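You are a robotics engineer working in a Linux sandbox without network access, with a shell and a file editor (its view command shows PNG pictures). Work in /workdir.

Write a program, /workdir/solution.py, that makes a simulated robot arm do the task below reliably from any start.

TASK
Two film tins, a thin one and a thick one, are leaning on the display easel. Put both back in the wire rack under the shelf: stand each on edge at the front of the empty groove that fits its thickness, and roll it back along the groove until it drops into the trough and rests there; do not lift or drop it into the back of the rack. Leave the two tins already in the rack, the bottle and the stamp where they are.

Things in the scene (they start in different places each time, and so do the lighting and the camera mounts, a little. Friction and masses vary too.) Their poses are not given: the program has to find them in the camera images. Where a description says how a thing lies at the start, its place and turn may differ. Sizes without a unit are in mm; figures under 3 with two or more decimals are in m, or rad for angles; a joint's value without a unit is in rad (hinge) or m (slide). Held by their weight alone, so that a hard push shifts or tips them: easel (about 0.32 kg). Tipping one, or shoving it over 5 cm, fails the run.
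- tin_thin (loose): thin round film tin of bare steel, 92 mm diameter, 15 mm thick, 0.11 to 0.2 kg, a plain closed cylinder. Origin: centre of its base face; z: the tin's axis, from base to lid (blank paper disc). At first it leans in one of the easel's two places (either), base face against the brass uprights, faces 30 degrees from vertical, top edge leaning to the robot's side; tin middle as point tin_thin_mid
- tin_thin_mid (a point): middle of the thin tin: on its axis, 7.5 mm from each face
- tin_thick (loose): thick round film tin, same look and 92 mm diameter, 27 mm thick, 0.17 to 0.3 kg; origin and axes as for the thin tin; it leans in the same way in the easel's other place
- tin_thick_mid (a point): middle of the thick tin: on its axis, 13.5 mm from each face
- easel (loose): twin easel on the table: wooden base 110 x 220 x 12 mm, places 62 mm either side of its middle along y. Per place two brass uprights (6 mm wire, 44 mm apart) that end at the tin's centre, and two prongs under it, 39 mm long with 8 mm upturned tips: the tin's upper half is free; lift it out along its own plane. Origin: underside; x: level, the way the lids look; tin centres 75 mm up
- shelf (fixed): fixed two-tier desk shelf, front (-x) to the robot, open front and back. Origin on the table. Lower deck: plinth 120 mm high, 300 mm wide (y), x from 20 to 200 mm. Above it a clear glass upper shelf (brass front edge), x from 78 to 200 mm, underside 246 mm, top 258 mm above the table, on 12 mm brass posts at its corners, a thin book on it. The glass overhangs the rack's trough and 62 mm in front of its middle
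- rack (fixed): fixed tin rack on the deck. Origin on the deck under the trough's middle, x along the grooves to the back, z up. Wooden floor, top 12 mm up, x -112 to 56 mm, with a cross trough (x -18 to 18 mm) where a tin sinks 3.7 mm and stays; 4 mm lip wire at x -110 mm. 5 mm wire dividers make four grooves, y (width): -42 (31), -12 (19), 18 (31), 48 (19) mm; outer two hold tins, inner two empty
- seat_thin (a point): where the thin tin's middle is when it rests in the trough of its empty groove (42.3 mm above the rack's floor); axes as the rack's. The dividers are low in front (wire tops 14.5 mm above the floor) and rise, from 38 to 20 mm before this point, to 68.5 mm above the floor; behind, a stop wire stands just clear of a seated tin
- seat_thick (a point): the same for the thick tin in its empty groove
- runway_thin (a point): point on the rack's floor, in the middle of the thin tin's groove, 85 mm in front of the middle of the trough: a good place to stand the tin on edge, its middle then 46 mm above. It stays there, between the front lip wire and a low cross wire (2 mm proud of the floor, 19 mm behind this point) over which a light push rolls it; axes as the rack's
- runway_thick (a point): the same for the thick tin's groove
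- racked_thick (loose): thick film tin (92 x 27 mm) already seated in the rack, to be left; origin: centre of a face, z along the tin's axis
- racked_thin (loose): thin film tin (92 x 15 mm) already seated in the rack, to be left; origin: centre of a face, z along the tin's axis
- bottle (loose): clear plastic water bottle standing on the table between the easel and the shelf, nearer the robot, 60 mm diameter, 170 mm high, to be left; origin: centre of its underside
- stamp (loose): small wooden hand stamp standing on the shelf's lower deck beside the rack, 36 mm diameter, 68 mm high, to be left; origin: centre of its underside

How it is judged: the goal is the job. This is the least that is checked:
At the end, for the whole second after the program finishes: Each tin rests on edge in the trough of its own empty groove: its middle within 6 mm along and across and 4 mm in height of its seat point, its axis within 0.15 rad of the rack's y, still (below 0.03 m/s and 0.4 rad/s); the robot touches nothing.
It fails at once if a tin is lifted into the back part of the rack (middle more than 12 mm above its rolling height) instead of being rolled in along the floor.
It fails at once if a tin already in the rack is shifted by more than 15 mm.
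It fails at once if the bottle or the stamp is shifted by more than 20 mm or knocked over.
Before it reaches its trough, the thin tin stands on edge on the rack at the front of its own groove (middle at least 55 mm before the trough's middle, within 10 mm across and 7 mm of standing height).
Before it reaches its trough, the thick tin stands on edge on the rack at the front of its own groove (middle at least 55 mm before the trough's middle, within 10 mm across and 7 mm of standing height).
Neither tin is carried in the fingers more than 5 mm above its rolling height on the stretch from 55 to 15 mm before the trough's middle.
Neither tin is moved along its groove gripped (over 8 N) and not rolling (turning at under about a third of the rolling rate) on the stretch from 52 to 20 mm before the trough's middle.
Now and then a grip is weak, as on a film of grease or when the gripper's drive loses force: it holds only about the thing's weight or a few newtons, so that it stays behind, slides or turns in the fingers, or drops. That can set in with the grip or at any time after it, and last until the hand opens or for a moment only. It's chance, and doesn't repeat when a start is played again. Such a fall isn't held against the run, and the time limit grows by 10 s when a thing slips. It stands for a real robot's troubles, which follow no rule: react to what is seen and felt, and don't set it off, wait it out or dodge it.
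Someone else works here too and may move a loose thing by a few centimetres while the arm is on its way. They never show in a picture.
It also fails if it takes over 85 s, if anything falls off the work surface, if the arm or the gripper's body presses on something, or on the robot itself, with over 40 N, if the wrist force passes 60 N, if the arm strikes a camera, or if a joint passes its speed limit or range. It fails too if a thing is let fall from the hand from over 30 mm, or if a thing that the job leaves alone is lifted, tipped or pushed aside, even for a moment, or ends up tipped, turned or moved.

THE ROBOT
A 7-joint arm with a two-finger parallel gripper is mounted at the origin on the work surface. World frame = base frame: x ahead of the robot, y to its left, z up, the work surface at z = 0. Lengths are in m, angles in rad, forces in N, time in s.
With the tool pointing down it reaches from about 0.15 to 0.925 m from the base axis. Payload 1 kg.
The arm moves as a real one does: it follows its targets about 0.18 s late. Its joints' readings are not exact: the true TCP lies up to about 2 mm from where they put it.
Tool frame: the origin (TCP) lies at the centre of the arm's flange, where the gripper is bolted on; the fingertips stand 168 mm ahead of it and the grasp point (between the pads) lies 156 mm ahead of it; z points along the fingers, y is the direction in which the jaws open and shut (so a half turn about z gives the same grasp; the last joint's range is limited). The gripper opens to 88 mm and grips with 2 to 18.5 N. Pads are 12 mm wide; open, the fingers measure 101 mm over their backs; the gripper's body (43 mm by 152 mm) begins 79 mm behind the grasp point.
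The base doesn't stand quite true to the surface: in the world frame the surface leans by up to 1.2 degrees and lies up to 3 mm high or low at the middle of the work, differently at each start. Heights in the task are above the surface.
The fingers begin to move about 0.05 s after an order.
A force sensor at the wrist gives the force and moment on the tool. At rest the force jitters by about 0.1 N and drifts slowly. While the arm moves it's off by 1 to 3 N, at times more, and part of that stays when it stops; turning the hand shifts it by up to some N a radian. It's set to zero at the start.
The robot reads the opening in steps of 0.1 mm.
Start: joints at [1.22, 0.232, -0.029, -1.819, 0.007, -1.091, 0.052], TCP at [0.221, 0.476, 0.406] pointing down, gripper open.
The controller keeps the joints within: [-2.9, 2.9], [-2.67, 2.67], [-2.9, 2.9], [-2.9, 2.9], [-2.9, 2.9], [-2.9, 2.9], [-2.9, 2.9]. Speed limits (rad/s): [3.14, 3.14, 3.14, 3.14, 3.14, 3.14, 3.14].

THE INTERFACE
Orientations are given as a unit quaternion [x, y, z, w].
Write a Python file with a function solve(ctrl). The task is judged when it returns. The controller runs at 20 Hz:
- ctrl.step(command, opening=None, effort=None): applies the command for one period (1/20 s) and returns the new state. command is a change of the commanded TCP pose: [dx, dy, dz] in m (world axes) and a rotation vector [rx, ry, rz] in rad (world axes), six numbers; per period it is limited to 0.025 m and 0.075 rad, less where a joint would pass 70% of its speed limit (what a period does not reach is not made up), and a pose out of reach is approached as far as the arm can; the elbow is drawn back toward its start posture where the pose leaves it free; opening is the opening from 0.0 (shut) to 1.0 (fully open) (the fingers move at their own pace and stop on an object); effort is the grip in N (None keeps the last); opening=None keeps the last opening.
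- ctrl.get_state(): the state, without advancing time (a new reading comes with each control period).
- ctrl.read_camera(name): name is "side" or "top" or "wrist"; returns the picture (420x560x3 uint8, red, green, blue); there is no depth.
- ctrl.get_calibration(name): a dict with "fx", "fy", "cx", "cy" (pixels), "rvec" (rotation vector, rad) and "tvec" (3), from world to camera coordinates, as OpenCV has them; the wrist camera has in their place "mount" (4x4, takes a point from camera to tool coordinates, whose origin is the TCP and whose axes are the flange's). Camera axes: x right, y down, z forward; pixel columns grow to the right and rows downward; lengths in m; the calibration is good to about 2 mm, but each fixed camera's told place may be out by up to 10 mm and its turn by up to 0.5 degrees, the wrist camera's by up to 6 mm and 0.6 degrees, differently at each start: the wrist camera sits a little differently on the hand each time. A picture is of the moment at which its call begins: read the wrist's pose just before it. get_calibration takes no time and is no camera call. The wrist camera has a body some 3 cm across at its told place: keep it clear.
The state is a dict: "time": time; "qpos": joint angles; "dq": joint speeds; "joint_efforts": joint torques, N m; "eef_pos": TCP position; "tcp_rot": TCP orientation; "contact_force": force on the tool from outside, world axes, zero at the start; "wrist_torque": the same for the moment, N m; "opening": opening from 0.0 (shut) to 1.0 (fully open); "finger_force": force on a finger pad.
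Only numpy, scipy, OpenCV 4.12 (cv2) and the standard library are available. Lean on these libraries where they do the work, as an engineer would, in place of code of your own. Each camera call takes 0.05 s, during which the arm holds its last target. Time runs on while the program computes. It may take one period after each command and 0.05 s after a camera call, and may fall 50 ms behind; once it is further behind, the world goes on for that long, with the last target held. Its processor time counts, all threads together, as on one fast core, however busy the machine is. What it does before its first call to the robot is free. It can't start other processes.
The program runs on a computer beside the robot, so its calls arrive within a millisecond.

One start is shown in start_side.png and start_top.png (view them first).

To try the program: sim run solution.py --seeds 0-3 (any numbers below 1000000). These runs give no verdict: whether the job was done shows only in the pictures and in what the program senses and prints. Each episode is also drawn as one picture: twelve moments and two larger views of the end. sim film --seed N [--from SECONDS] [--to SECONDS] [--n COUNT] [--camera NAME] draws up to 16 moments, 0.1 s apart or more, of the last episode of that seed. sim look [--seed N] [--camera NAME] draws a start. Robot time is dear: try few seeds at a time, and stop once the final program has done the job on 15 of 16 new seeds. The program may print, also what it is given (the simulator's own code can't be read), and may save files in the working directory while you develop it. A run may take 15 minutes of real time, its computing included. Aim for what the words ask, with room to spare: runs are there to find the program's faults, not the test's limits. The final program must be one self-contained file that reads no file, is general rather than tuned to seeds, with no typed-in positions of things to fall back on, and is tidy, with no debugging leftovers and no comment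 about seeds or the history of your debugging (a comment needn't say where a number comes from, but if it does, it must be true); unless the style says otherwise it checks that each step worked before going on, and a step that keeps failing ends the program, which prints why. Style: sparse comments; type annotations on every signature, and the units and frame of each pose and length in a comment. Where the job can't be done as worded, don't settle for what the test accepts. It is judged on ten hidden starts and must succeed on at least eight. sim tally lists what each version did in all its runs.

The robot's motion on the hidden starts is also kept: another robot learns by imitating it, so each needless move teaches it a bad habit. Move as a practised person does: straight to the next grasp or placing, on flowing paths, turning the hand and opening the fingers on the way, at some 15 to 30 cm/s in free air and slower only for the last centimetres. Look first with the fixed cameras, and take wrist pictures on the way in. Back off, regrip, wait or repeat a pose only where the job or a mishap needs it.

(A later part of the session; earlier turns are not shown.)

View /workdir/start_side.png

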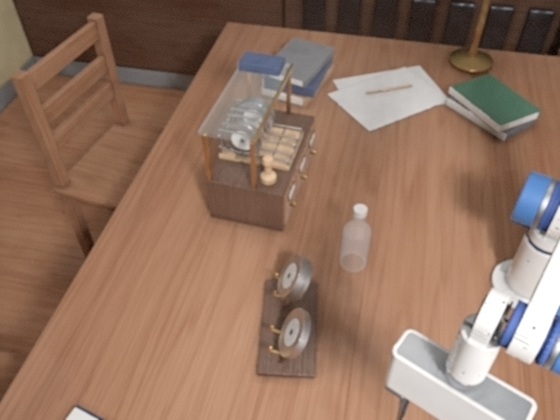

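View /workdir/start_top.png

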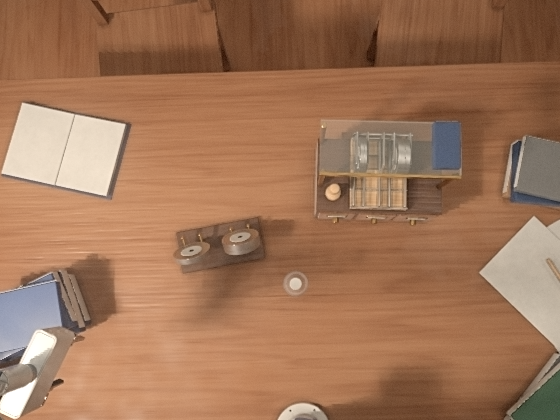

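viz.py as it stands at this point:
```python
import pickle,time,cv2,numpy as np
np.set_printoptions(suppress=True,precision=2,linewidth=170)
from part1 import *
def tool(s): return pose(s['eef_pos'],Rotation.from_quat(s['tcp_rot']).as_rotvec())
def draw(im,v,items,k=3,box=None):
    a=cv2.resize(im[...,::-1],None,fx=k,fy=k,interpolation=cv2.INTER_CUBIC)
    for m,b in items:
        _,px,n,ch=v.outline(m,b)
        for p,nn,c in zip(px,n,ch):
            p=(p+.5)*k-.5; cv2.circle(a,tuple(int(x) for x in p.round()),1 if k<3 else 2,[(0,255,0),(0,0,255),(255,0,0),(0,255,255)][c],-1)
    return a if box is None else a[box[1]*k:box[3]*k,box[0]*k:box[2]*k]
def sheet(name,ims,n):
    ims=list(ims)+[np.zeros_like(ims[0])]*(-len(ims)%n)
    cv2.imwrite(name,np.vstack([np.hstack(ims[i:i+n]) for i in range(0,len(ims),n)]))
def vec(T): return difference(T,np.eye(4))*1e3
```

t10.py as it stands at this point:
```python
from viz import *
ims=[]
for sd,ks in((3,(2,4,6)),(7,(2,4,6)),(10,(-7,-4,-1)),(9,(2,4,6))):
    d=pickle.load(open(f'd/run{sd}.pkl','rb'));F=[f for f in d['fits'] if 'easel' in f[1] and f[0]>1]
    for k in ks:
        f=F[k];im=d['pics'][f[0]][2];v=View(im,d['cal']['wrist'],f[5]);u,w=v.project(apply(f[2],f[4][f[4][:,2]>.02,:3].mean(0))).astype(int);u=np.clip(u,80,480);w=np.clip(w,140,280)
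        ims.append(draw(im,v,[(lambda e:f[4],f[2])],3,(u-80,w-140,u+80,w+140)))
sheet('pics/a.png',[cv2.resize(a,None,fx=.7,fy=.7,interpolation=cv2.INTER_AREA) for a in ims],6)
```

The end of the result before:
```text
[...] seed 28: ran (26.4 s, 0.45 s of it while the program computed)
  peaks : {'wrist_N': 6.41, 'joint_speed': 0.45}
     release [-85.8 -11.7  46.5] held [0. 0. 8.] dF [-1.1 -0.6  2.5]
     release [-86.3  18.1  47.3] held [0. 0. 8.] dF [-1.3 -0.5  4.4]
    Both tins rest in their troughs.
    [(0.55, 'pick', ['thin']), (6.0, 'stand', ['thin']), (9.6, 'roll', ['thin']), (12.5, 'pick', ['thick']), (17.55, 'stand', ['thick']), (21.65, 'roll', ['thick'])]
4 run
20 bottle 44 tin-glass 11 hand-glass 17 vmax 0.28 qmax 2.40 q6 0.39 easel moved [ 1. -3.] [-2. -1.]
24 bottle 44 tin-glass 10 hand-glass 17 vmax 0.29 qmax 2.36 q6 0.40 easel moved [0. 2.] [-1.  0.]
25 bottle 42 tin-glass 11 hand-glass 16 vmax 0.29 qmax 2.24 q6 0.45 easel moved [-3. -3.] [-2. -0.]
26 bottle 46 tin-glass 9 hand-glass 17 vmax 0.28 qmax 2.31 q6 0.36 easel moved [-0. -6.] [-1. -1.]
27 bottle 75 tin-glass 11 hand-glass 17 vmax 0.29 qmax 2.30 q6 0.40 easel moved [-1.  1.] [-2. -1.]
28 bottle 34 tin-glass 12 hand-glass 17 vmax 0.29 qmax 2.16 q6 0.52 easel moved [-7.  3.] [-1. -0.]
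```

```bash
cd /workdir; python3 - <<'E'
from viz import *
for sd in(14,16,18,20,24,25,26,27,28):
    d=pickle.load(open(f'd/run{sd}.pkl','rb'))
    for e in d['ev']:
        if e[1]!='roll':continue
        S=[s for a,o,s in d['log'] if e[0]+.9<s['time']<e[0]+2.6 and s['opening']<.03];x=np.array([vec(inv(e[3])@tool(s)@pose([.006,0,.168]))[0]+43 for s in S]);f=np.array([s['finger_force'] for s in S])
        print(sd,e[2],'pad force by tin x',np.array([f[(x>a)&(x<=a+12)].mean() for a in range(-88,-20,12)]))
E
sed -n '/^# -* arm/,$p' solution.py; awk 'length>115' solution.py; wc solution.py; python3 -m pyflakes solution.py
```

```text
14 ['thin'] pad force by tin x [0.13 0.17 0.02 0.   0.   0.  ]
14 ['thick'] pad force by tin x [0.28 0.4  0.05 0.   0.   0.  ]
16 ['thin'] pad force by tin x [0.18 0.27 0.04 0.   0.   0.  ]
16 ['thick'] pad force by tin x [0.33 0.44 0.06 0.   0.   0.  ]
18 ['thick'] pad force by tin x [0.2  0.29 0.04 0.   0.   0.  ]
18 ['thin'] pad force by tin x [0.16 0.16 0.02 0.   0.   0.  ]
20 ['thin'] pad force by tin x [0.26 0.18 0.03 0.   0.   0.  ]
20 ['thick'] pad force by tin x [0.71 0.39 0.05 0.   0.   0.  ]
24 ['thin'] pad force by tin x [0.11 0.19 0.03 0.   0.   0.  ]
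24 ['thick'] pad force by tin x [0.17 0.29 0.04 0.   0.   0.  ]
25 ['thin'] pad force by tin x [0.26 0.25 0.04 0.   0.   0.  ]
25 ['thick'] pad force by tin x [0.07 0.31 0.05 0.   0.   0.  ]
26 ['thick'] pad force by tin x [0.05 0.39 0.05 0.   0.   0.  ]
26 ['thin'] pad force by tin x [0.12 0.18 0.03 0.   0.   0.  ]
27 ['thin'] pad force by tin x [0.19 0.21 0.03 0.   0.   0.  ]
27 ['thick'] pad force by tin x [0.19 0.3  0.04 0.   0.   0.  ]
28 ['thin'] pad force by tin x [0.14 0.21 0.03 0.   0.   0.  ]
28 ['thick'] pad force by tin x [0.28 0.4  0.05 0.   0.   0.  ]
# ---------------------------------------------------------------- arm

PERIOD = 0.05
CRUISE = 0.26  # m/s
TURN_RATE = 1.0  # rad/s
GRIP = 18.5  # N
RESPONSE = np.array([0.0, 0.09, 0.22, 0.25, 0.20, 0.12, 0.08, 0.03, 0.01])  # to past targets
SMOOTHING = np.array([1, 2, 3, 3, 2, 1]) / 12

# Joint axes, and each joint's offset (m, its own frame) to the next
JOINT_AXES = np.array([Z, Y, Z, -Y, Z, -Y, Z])
LINKS = np.array([(0, 0.0644, 0.22976), (0, 0, 0.5207), (0, -0.0603, 0), (0, 0, 0.4585),
                  (0, -0.0351, 0), (0, 0, 0.1193), (0, 0, 0)])
HAND = pose(GRASP_Z * Z)  # hand frame to tool frame

Goal = Callable[[], Array]  # a hand pose that follows what has been seen so far


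def kinematics(joints: Array) -> tuple[Array, Array, Array]:
    """Hand pose, its Jacobian and the joints' positions (m, world) for joint angles (rad)."""
    frame, origins, axes = np.eye(4), [], []
    for axis, link, angle in zip(JOINT_AXES, LINKS, joints):
        origins.append(frame[:3, 3])
        axes.append(frame[:3, :3] @ axis)
        frame = frame @ pose(rotvec=angle * axis)
        frame[:3, 3] = apply(frame, link)
    hand = frame @ pose(GRASP_Z * Z, np.pi * Z)
    return hand, np.hstack([np.cross(axes, hand[:3, 3] - origins), axes]).T, np.array(origins)


def blend(poses: Sequence[Array], weights: Array) -> Array:
    out = np.tensordot(weights, poses, 1)
    left, _, right = np.linalg.svd(out[:3, :3])
    out[:3, :3] = left @ right
    return out


def upright(hand: Array) -> Array:
    """The hand pose tipped the shortest way until its fingers point straight down."""
    return moved(hand, np.r_[0, 0, 0, Rotation.align_vectors(-Z, hand[:3, 2])[0].as_rotvec()])


def heading(hand: Array) -> float:
    """Direction (rad about world z) of the hand's camera side."""
    x, y = upright(hand)[:2, 0]
    return np.arctan2(y, x)


def corners(*ranges: Sequence[float]) -> Array:
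    return np.array(list(product(*ranges)))


class Arm:
    """Streams smoothed hand poses, so that consecutive moves flow into each other."""

    def __init__(self, ctrl: Any) -> None:
        self.ctrl = ctrl
        self.posture = self.state["qpos"]
        self.lens = ctrl.get_calibration("wrist")
        self.mount = self.lens["mount"]  # camera frame to tool frame
        self.leads = [self.hand] * len(SMOOTHING)  # unsmoothed hand poses, newest first
        self.sent = [self.tool] * len(RESPONSE)  # tool poses, newest first
        self.drift = np.zeros(6)  # how far the arm stays off its targets (m, rad, world axes)
        self.forces = [self.force] * 5  # N, world axes, newest first
        self.touching = False
        self.ordered_gap = FULL_GAP

    @property
    def state(self) -> dict[str, Any]:
        return self.ctrl.get_state()

    @property
    def tool(self) -> Array:
        state = self.state
        return pose(state["eef_pos"], Rotation.from_quat(state["tcp_rot"]).as_rotvec())

    @property
    def hand(self) -> Array:
        return self.tool @ HAND

    @property
    def gap(self) -> float:
        return self.state["opening"] * FULL_GAP

    @property
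    def force(self) -> Array:
        return self.state["contact_force"]

    def fixed_view(self, name: str) -> View:
        """A fixed camera's picture, with the arm masked out."""
        lens = self.ctrl.get_calibration(name)
        hand, _, joints = kinematics(self.state["qpos"])
        view = View(self.picture(name), lens, inv(pose(lens["tvec"], lens["rvec"])))
        girth = 0.085 * unit(corners(*[(-1, 0, 1)] * 3))
        for start, end in zip(joints, joints[1:]):
            view.hide(np.vstack([start + girth, end + girth]))
        view.hide(apply(hand, corners((-0.04, 0.04), (-0.095, 0.095), (-0.16, 0.02))))
        return view

    def wrist_view(self, hide_fingers: bool = True) -> View:
        camera = self.tool @ self.mount
        view = View(self.picture("wrist"), self.lens, camera)
        if hide_fingers:
            self.hide_fingers(view)
        return view

    def hide_fingers(self, view: View) -> None:
        tool, half = view.camera @ inv(self.mount), self.gap / 2
        finger = np.vstack([corners((-PAD_HALF, PAD_HALF), (half, half + 0.006), [TIP_Z]),
                            corners((-0.012, 0.012), (half, half + 0.011), [0.085])])  # m, tool frame
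        slides = corners((-0.01, 0.011), (-0.08, 0.08), [0.093])  # m, tool frame
        for part in (finger, finger * [1, -1, 1], slides):
            view.hide(apply(tool, part))

    def picture(self, name: str) -> Array:
        self.sent = self.sent[:1] + self.sent[:-1]
        return self.ctrl.read_camera(name)

    def calibrate(self) -> None:
        """Correct the wrist camera's mount by where it sees the open fingers' pads."""
        pads = pad_edges(self.gap)
        view = View(self.picture("wrist"), self.lens, self.mount)
        fit = locate(view, lambda eye: pads, np.eye(4), 0.009, 0, [0.006] * 3 + [0.015, 0.005, 0.015])
        if fit.support < 0.7:
            raise Failure("the wrist camera does not show the finger pads")
        self.mount = inv(fit.pose) @ self.mount

    def send(self) -> None:
        target = moved(blend(self.leads, SMOOTHING) @ inv(HAND), -self.drift)
        change = difference(target, self.sent[0])
        joints = self.state["qpos"]
        for tool in (self.sent[2], self.sent[0], self.sent[0], target):
            hand, jacobian, _ = kinematics(joints)
            joint_step = np.linalg.pinv(jacobian) @ difference(tool @ HAND, hand)
            joints = joints + joint_step
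        # The controller drops whatever exceeds its limits for one period.
        change /= max(1.0, np.linalg.norm(change[:3]) / 0.0249, np.linalg.norm(change[3:]) / 0.0749,
                      np.abs(joint_step).max() / 0.08)
        self.ctrl.step(change, self.ordered_gap / FULL_GAP, GRIP)
        self.sent = [moved(self.sent[0], change)] + self.sent[:-1]
        self.forces = [self.force] + self.forces[:-1]
        error = difference(self.tool, blend(self.sent, RESPONSE)) - self.drift
        speed = np.linalg.norm((self.sent[0] - self.sent[5])[:3, 3]) / (5 * PERIOD)
        if not self.touching:
            slack = np.repeat([0.02, 0.06], 3) * speed
            self.drift += 0.15 * (error - np.clip(error, -slack, slack)) + 0.02 * error

    def lead_towards(self, goal: Array, speed: float) -> bool:
        change = difference(goal, self.leads[0])
        ease = max(1.0, np.abs(self.state["dq"]).max() / 1.1) ** 2
        periods = ease * max(np.linalg.norm(change[:3]) / speed,
                             np.linalg.norm(change[3:]) / TURN_RATE) / PERIOD
        self.leads = [moved(self.leads[0], change / max(1, round(periods)))] + self.leads[:-1]
        return periods < 1.5

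    def go(self, goal: Goal, speed: float = CRUISE, look: Optional[Callable[[], Any]] = None,
           until: Optional[Callable[[], bool]] = None) -> bool:
        """Head for a goal at speed (m/s), taking a look now and then; True if until cut it short."""
        arrived, count = False, 0
        while not arrived:
            looking = look is not None and count % 5 == 0
            # A picture holds the arm for a period, so that period's travel is ordered ahead.
            for _ in range(1 + looking):
                arrived = self.lead_towards(goal(), speed)
            self.send()
            if looking:
                look()
            if until is not None and until():
                return True
            count += 1
        return False

    def wait(self, seconds: float, until: Optional[Callable[[], bool]] = None) -> bool:
        for _ in range(round(seconds / PERIOD)):
            if self.go(lambda: self.leads[0], until=until):
                return True
        return False

    def arrive(self, within: float) -> bool:
        """Let the hand come within this distance (m) of its last goal."""
        return self.wait(1.0, lambda: distance(self.hand, self.leads[0]) < within)

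    def halt(self) -> None:
        self.leads = [self.hand] * len(SMOOTHING)

    def grip(self) -> None:
        self.touching, self.ordered_gap = True, 0.0
        self.wait(0.8, lambda: self.state["finger_force"] > 0.8 * GRIP)

    def release(self, width: float) -> None:
        """Let go of a thing this wide (m)."""
        self.ordered_gap = min(FULL_GAP, width + 0.02)
        self.wait(0.4, lambda: self.gap > width + 0.008)
        self.touching = False

    def strain(self, goal: Array) -> float:
        """Cost of a hand pose in wrist travel, joint range and nearness to the wrist's singularity."""
        joints = np.r_[np.arctan2(goal[1, 3], goal[0, 3]), self.posture[1:]]
        for left in (6, 5, 4, 3, 2, 1, 1, 1):
            hand, jacobian, _ = kinematics(joints)
            pull = 0.3 * (self.posture - joints) * [0, 1, 1, 1, 1, 1, 0]
            joints = joints + pull + np.linalg.pinv(jacobian) @ (difference(goal, hand) / left - jacobian @ pull)
        return (0.3 * abs(joints[6] - self.state["qpos"][6]) + 10 * max(0, np.abs(joints[4:]).max() - 2.2)
                + 8 * max(0, 0.4 - abs(joints[5])))


# ---------------------------------------------------------------- job

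PITCH = 0.44  # of the fingers from the vertical towards the back of the rack (rad)
BITE = 0.008  # from the grasp point on to the tin's middle (m, along the fingers)
CARRY_HEIGHT = 0.26  # of the grasp point, where a held tin clears the bottle (m, world)
PUSH_HEIGHT = 0.030  # of the pushing fingertip: below the middle, so that the tin rolls (m, rack frame)
ATTEMPTS = 4

# Rotations from the hand frame to the rack frame, and from a held tin's frame to the hand frame
AT_RACK = pose(rotvec=-PITCH * Y) @ pose(rotvec=np.pi * X)
IN_HAND = pose(rotvec=-np.pi / 2 * X)
TURNED_OVER = pose(rotvec=np.pi * X)  # swaps a tin's faces (tin frame)

BRASS_EDGE = corners((-0.062, -0.058), (-0.15, 0.15), (0.114, 0.126))  # m, rack frame

# Points on the gripper's body, the wrist camera and a held tin (m, hand frame)
HULL = np.vstack([corners((-0.022, 0.022), np.linspace(-0.076, 0.076, 5), (-0.079, -0.14)),
                  corners((0.06, 0.095), (-0.035, 0.005), (-0.12, -0.15)),
                  corners((-RADIUS, RADIUS), (-0.015, 0.015), (0.0, 0.03))])


class Stage(Enum):
    """Where a tin is."""

    EASEL, HAND, RUNWAY = range(3)


class Mishap(Exception):
    """A tin is not where a step needs it."""


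class Job:
    """What is known of the scene, and the steps of the task."""

    def __init__(self, ctrl: Any) -> None:
        self.arm = Arm(ctrl)
        self.at_start = {name: self.arm.fixed_view(name) for name in ("top", "side")}
        self.rack, self.easel, self.stock, self.bottle = find_scene(self.at_start["top"])
        self.arm.calibrate()
        self.homes = dict(self.stock)  # tin poses, easel frame
        self.easel_views: list[View] = []
        self.easel_seen = False
        self.rack_seen = False
        self.grasps: dict[str, Array] = {}  # hand poses, tin frame
        self.held = BITE * Z  # middle of the held tin (m, hand frame)

    # -------- looking

    def in_sight(self, point: Array) -> bool:
        """Whether a world point (m) is near and well inside the wrist picture."""
        x, y, z = apply(inv(self.arm.tool @ self.arm.mount), point)
        return z < 0.45 and abs(x) < 0.55 * z and abs(y) < 0.45 * z

    def look_at_easel(self, kind: str) -> None:
        """Fit the easel to the last few pictures, or to the newest alone if it has been moved."""
        useful = self.in_sight(apply(self.easel, self.homes[kind][:3, 3]))
        view = self.arm.wrist_view()
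        if not useful:
            return
        model, spread = easel_model(self.stock), (0.005, 0.005, 0.003, 5e-4, 5e-4, 0.03)
        views = self.easel_views[-4:] + [view]
        fit = refine(views, model, self.easel, spread, (5, 2))
        first = len(views) == 1
        if first or fit.support < 0.75:
            afresh = locate(view, model, self.easel, 0.07, 0.24, spread)
            if first:
                fit = max(fit, afresh, key=lambda option: option.support)
            elif afresh.support > max(0.6, fit.support + 0.15) and distance(afresh.pose, fit.pose) > 0.012:
                fit, views = afresh, [view]
        self.easel_seen = fit.support > (0.6 if first else 0.4)
        if self.easel_seen:
            self.easel, self.easel_views = fit.pose, views

    def look_for_bottle(self) -> None:
        fit = locate(self.arm.fixed_view("top"), bottle_model, self.bottle, 0.07, 0, ON_TABLE)
        if fit.support > 0.85:
            self.bottle = fit.pose

    def look_while_carrying(self, kind: str) -> None:
        """Follow the tin in the fingers and, once it is in sight, the rack."""
        hand, useful = self.arm.hand, self.in_sight(apply(self.rack, RUNWAY_X * X))
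        view = self.arm.wrist_view(hide_fingers=False)
        model, spread = tin_model(kind), (0.005, 0.005, 3e-4, 0.002, 0.002, 1e-4)
        fit = locate(view, model, hand @ shifted(IN_HAND, (BITE + 0.02) * Z), 0.03, 0, spread)
        if fit.support > max(0.73, view.support(model, hand @ shifted(IN_HAND, self.held)) + 0.2):
            self.held = apply(inv(hand), fit.pose[:3, 3]) * [1, 0, 1]
        if useful:
            self.arm.hide_fingers(view)
            view.hide(apply(hand @ shifted(IN_HAND, self.held), tin_hull(kind)))
            self.fit_rack(view)

    def fit_rack(self, view: View) -> None:
        guess = self.rack
        if not self.rack_seen:
            guess = view.search(shelf_model, guess, 0.03, 0.003, (-0.03, 0, 0.03))
            guess = view.search(rack_model, guess, 0.008, 0.001, (-0.02, 0, 0.02))
        view.hide(apply(guess, BRASS_EDGE))
        deck = refine([view], deck_model, view.search(deck_model, guess, (0, 0.03), 0.002, [0]),
                      (1e-5, 0.005, 0.005, 1e-5, 1e-5, 0.01))
        if deck.support > 0.65:
< truncated lines 325-457 >
...rasp, 0.055 * out), 0.2)
        arm.touching = False
        arm.go(lambda: raised @ pose(BITE * Z - self.held), CRUISE,
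               lambda: self.look_while_carrying(kind), lambda: self.check_hold(kind))

    def pick(self, kind: str) -> None:
        """Take the tin out of the easel along its own plane."""
        grasp = self.reach(kind)
        self.lift(kind, grasp, -(self.easel @ self.stock.pop(kind))[:3, 0])

    def stand(self, kind: str) -> None:
        """Carry the held tin round the glass shelf's edge and stand it on its runway."""
        arm = self.arm

        def over_runway(ahead: float, above: float) -> Goal:
            return lambda: self.at_rack((RUNWAY_X - ahead, GROOVE_Y[kind], RADIUS + above), self.held)

        def look() -> None:
            self.look_while_carrying(kind)

        def holding() -> bool:
            return self.check_hold(kind)

        def lined_up() -> bool:
            return abs(apply(inv(self.rack) @ arm.hand, self.held)[1] - GROOVE_Y[kind]) < 0.0015

        def landed() -> bool:
            holding()
            return arm.force[2] - free > 2.0

        via = self.waypoint(over_runway(0.06, 0.07)(), CARRY_HEIGHT + 0.01)
        arm.go(lambda: via @ pose(BITE * Z - self.held), CRUISE, look, holding)
        arm.go(over_runway(0.06, 0.07), CRUISE, look, holding)
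        previous = np.inf  # the hand's height at the last landing (m, world)
        for _ in range(ATTEMPTS):
            arm.go(over_runway(0.023, 0.032), 0.13, look, holding)
            arm.go(over_runway(0.010, 0.020), 0.06, look, holding)
            if not self.rack_seen:
                continue
            arm.wait(1.0, lined_up)
            free = np.median(arm.forces, axis=0)[2]
            if not arm.go(over_runway(0.002, 0.008), 0.05, until=landed):
                arm.touching = True
                arm.go(over_runway(0.001, -0.016), 0.02, until=landed)
            arm.halt()
            level, height = arm.hand[2, 3], apply(inv(self.rack) @ arm.hand, self.held)[2] - RADIUS
            # Too high: on a divider, unless it repeats after fresh aim and the tin has slid down.
            if height < 0.007 or abs(level - previous) < 0.003:
                arm.release(THICKNESS[kind])
                return
            previous, arm.touching = level, False
            self.held = self.held - max(0, height - 0.015) * AT_RACK[2, :3]
        raise Failure(f"cannot stand the {kind} tin in its groove")

    def roll(self, kind: str) -> None:
        """Draw the fingers off the standing tin, shut them and push its rim until it drops."""
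        arm = self.arm

        def tip_at(x: float, z: float = PUSH_HEIGHT) -> Goal:
            return lambda: self.at_rack((x, GROOVE_Y[kind], z), (PAD_HALF, 0, TIP_Z - GRASP_Z))

        def jammed() -> bool:
            return np.linalg.norm(arm.force - free) > 10

        for attempt in range(ATTEMPTS):
            arm.go(tip_at(RUNWAY_X - RADIUS - 0.016), 0.17)
            arm.arrive(0.008)
            if attempt == 0 and not self.on_runway(arm.wrist_view(), kind):
                raise Mishap(f"the {kind} tin does not stand on its runway")
            arm.ordered_gap = 0.0
            arm.wait(0.6, lambda: arm.gap < 0.03)
            free, arm.touching = arm.force, True
            stuck = arm.go(tip_at(-RADIUS - 0.008), 0.075, until=jammed)
            if stuck:
                arm.halt()
            arm.arrive(0.004)
            arm.touching = False
            if not stuck and self.seated(arm.wrist_view(), kind):
                arm.go(tip_at(-0.14, 0.09), look=self.look_for_bottle if self.stock else None)
                return
        raise Failure(f"the {kind} tin does not roll into its trough")

    # -------- mishaps

    def tin_on_easel(self, kind: str) -> bool:
        """Look from above whether the tin leans in its place; if so, note how."""
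        arm = self.arm
        arm.go(lambda: self.over_lid(kind))
        arm.arrive(0.005)
        view = arm.wrist_view()
        self.refit_easel(view)
        home = self.homes[kind]
        face = np.vstack([radius * ring(60) for radius in (0.01, 0.02, 0.03)])  # m, tin frame
        if view.greyness(apply(self.easel @ home, face), 0.05) < -0.75:  # the brass behind it shows
            return False
        fit = locate(view, tin_model(kind, True), self.easel @ home, 0.009, 0, (0.003, 0.003, 0.005, 0.03, 0.1, 1e-4))
        found = inv(self.easel) @ fit.pose
        if fit.support < 0.7:  # bare base outward
            self.stock[kind] = home @ TURNED_OVER
        else:
            self.stock[kind] = found if distance(found, home) > 0.005 else home
        return True

    def refit_easel(self, view: View) -> None:
        """A falling tin may have nudged the easel."""
        model = easel_model(self.stock)
        fit = locate(view, model, self.easel, 0.024, 0.16, ON_TABLE)
        if fit.support > max(0.6, view.support(model, self.easel)):
            self.easel = fit.pose

    def new_steel(self, name: str) -> Optional[Array]:
        """Where (m, world) a fixed camera shows a tin-sized grey patch that was not there at first."""
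        view = self.arm.fixed_view(name)
        view.hide(apply(self.rack, corners((-0.12, 0.06), (-0.15, 0.15), (-FLOOR_HEIGHT, 0))))
        view.hide(apply(self.rack, corners((-0.06, 0.06), (-0.15, 0.15), (0, 0.126))))
        gain = cv2.GaussianBlur((view.channels - self.at_start[name].channels)[..., STEEL], (0, 0), 1)
        patches = (gain > 0.25) * view.clear * self.at_start[name].clear
        _, _, stats, centres = cv2.connectedComponentsWithStats(patches)
        areas = stats[:, cv2.CC_STAT_AREA] * (stats[:, cv2.CC_STAT_AREA] < 3000)
        return view.on_level(centres[areas.argmax()], 0.04) if areas.max() > 120 else None

    def find_fallen(self, kind: str) -> Array:
        """Rough position (m, world) of a fallen tin, once it has come to rest."""
        arm, earlier = self.arm, dict.fromkeys(self.at_start)
        for turn in range(12):
            spots = {name: self.new_steel(name) for name in self.at_start}
            for now, before in zip(spots.values(), earlier.values()):
                if now is not None and before is not None and np.linalg.norm(now - before) < 0.003:
                    if 0.2 < np.hypot(*now[:2]) < 0.8:
                        return now
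            earlier = spots
            if turn == 3:  # the arm may be hiding it
                aside = pose(0.08 * Z, -np.copysign(0.7, arm.hand[1, 3]) * Z) @ arm.hand
                arm.go(lambda: aside)
            arm.wait(0.4)
        raise Failure(f"the fallen {kind} tin is not to be seen at rest on the table within reach")

    def inspect(self, kind: str, spot: Array) -> tuple[Array, bool]:
        """Pose of the tin near a spot (m, world), seen from above, and whether it stands on edge."""
        arm = self.arm
        hover = pose((*spot[:2], CARRY_HEIGHT), np.arctan2(spot[1], spot[0]) * Z) @ pose(rotvec=np.pi * X)
        if self.clearance([moved(hover, share * difference(arm.hand, hover)) for share in (0, 0.3, 0.6)]) < 0.02:
            hover[2, 3] += 0.07
            over_shelf = shifted(arm.hand, (hover[2, 3] - arm.hand[2, 3]) * Z)
            arm.go(lambda: over_shelf)
        arm.ordered_gap = FULL_GAP
        arm.go(lambda: hover)
        arm.arrive(0.003)
        view = arm.wrist_view()
        on_edge = pose(rotvec=np.pi / 2 * Y)

        def standing_model(eye: Array) -> Array:
            return placed(on_edge, tin_edges(apply(inv(on_edge), eye), kind))

        def fit_at(model: Model, height: float, turn: float) -> Fit:  # m above the table, rad
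            guess = pose((*spot[:2], self.table_height(spot) + height))
            return locate(view, model, guess, 0.05, turn, ON_TABLE)

        standing = fit_at(standing_model, RADIUS, np.pi / 2)
        flat = fit_at(tin_model(kind), THICKNESS[kind] / 2, 0)
        if self.beside_easel(flat.pose[:3, 3]) < 0:
            flat = fit_at(tin_model(kind), EASEL_BASE[2] + THICKNESS[kind] / 2, 0)
        if flat.support < 0.7 and standing.support < max(0.55, flat.support + 0.1):
            raise Failure(f"the fallen {kind} tin neither stands on edge nor lies flat")
        return (standing.pose @ on_edge, True) if standing.support > flat.support else (flat.pose, False)

    def pick_standing(self, kind: str, tin: Array) -> None:
        """Take a tin that stands on edge on the table by its faces."""
        arm = self.arm
        grasp = tin @ self.choose_grasp(tin, 0.9)
        before = grasp @ pose(-0.07 * Z)
        above = shifted(before, (CARRY_HEIGHT - 0.03 - before[2, 3]) * Z)
        if self.clearance([grasp, before]) < 0.008:
            raise Failure(f"there is no room for the hand at the fallen {kind} tin")
        arm.ordered_gap = THICKNESS[kind] + 0.03
        arm.go(lambda: above)
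        arm.go(lambda: before, 0.2)
        free = arm.force
        if arm.go(lambda: grasp, 0.1, until=lambda: np.linalg.norm(arm.force - free) > 6):
            raise Mishap(f"the fingers struck something at the fallen {kind} tin")
        arm.arrive(0.004)
        self.lift(kind, grasp, Z)

    def retrieve(self, kind: str, tin: Array) -> Array:
        """Lift a tin that lies flat; returns the hand pose in its frame.

        It is wider than the jaws, so they take it by the rim across a chord beside its middle.
        """
        arm = self.arm
        pinch = pose((-0.0205, 0, TIP_Z - GRASP_Z + 0.002 - THICKNESS[kind] / 2), np.pi * X)  # tin frame

        def cost(turned: Array) -> float:
            hand = turned @ pinch
            to_easel = self.beside_easel(apply(hand, corners((-0.025, 0.01), (-0.05, 0.05), [0])))
            room = min(self.clearance([hand @ pose(-0.015 * X)]), to_easel + 0.02)
            return arm.strain(hand) + 300 * max(0, 0.045 - room)

        tin = min((tin @ pose(rotvec=turn * Z) for turn in np.arange(12) * np.pi / 6), key=cost)
        if self.clearance([tin @ shifted(pinch, -0.015 * X)]) < 0.008:
            raise Failure(f"there is no room for the hand at the fallen {kind} tin")
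        arm.go(lambda: tin @ shifted(pinch, (-0.015, 0, 0.21)))
        arm.go(lambda: tin @ shifted(pinch, (-0.015, 0, 0.05)), 0.2)
        fit = locate(arm.wrist_view(), tin_model(kind), tin, 0.02, 0, ON_TABLE)
        if fit.support < 0.6:
            raise Mishap(f"the wrist camera has lost the fallen {kind} tin")
        tin = shifted(tin, (fit.pose - tin)[:3, 3])
        arm.go(lambda: tin @ shifted(pinch, (-0.015, 0, 0.014)), 0.1)
        arm.arrive(0.004)
        free, arm.touching = arm.force[2], True
        arm.go(lambda: tin @ shifted(pinch, (-0.015, 0, -0.011)), 0.018, until=lambda: arm.force[2] - free > 2)
        arm.halt()
        tin = shifted(tin, (arm.hand[2, 3] + 0.0025 - (tin @ pinch)[2, 3]) * Z)
        arm.go(lambda: tin @ shifted(pinch, (-0.015, 0, 0.005)), 0.03)
        if arm.go(lambda: tin @ pinch, 0.03, until=lambda: arm.force[2] - free > 15):
            raise Mishap(f"the fingers struck something at the fallen {kind} tin")
        arm.arrive(0.0015)
        arm.grip()
        arm.go(lambda: tin @ shifted(pinch, 0.02 * Z), 0.06)
        arm.touching = False
        arm.go(lambda: tin @ shifted(pinch, 0.25 * Z), 0.18, until=self.check_pinch)
        held = arm.hand @ inv(pinch)
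        view = arm.wrist_view()
        view.hide(apply(held, tin_hull(kind)))
        self.refit_easel(view)
        return pinch

    def check_pinch(self) -> bool:
        if self.arm.gap < 0.07:
            raise Mishap("the fingers lost the fallen tin's rim")
        return False

    def lean(self, kind: str, pinch: Array) -> None:
        """Lean a tin held by its rim (pinch: hand pose, tin frame) back in its place on the easel."""
        arm = self.arm

        def short_of_home(up: float, out: float) -> Goal:  # m, in the tin's plane and along its axis
            return lambda: self.easel @ self.homes[kind] @ shifted(pinch, (-up, 0, out))

        above = short_of_home(0.06, 0.02)()
        above[2, 3] = CARRY_HEIGHT + 0.02
        arm.go(lambda: above, 0.2, until=self.check_pinch)
        arm.go(short_of_home(0.05, 0.02), 0.2, until=self.check_pinch)
        arm.go(short_of_home(0.015, 0.004), 0.08)
        arm.arrive(0.005)
        free, arm.touching = arm.force, True
        arm.go(short_of_home(-0.012, 0.001), 0.025, until=lambda: np.linalg.norm(arm.force - free) > 3)
        arm.halt()
        arm.release(FULL_GAP)
        arm.go(short_of_home(0.06, 0.01), 0.12)

    def recover(self, kind: str) -> Stage:
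        """Find a tin that got away and bring it to where the usual steps can go on."""
        arm = self.arm
        arm.halt()
        arm.touching, arm.ordered_gap = False, THICKNESS[kind] + 0.03
        lookout = self.at_rack((-0.15, GROOVE_Y[kind], 0.07), np.zeros(3))
        if distance(arm.hand, lookout) < 0.1:
            arm.go(lambda: lookout, 0.15)
            arm.arrive(0.003)
            if self.on_runway(arm.wrist_view(), kind):
                return Stage.RUNWAY
        elif distance(arm.hand, self.over_lid(kind)) < 0.16 and arm.hand[2, 3] > 0.06:
            clear = arm.hand @ pose(min(0, arm.hand[2, 3] - 0.15) * Z)
            arm.go(lambda: clear, 0.15)
            if self.tin_on_easel(kind):
                return Stage.EASEL
        raised = shifted(arm.hand, (CARRY_HEIGHT - arm.hand[2, 3]) * Z)
        arm.go(lambda: raised)
        arm.arrive(0.02)
        tin, standing = self.inspect(kind, self.find_fallen(kind))
        if standing:
            self.pick_standing(kind, tin)
            return Stage.HAND
        self.lean(kind, self.retrieve(kind, tin))
        if not self.tin_on_easel(kind):
            raise Mishap(f"the {kind} tin does not lean on the easel")
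        return Stage.EASEL

    def put_back(self, kind: str) -> None:
        for attempt in range(ATTEMPTS):
            try:
                stage = self.recover(kind) if attempt else Stage.EASEL
                if stage is Stage.EASEL:
                    self.pick(kind)
                if stage is not Stage.RUNWAY:
                    self.stand(kind)
                self.roll(kind)
                return
            except Mishap as mishap:
                print(f"Mishap: {mishap}")
        raise Failure(f"the {kind} tin keeps getting away")


def solve(ctrl: Any) -> None:
    try:
        job = Job(ctrl)
        hand = job.arm.hand
        for kind in sorted(job.stock, key=lambda kind: distance(job.easel @ job.stock[kind], hand)):
            job.put_back(kind)
        job.arm.arrive(0.002)
        print("Both tins rest in their troughs.")
    except Failure as failure:
        print(f"Stopped: {failure}")
        fit = locate(view, tin_model(kind, True), self.easel @ home, 0.009, 0, (0.003, 0.003, 0.005, 0.03, 0.1, 1e-4))
 1158  6709 54577 solution.py
solution.py:17:1: 'scipy.ndimage.gaussian_filter1d' imported but unused
solution.py:19:1: 'scipy.spatial.transform.Slerp' imported but unused
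```

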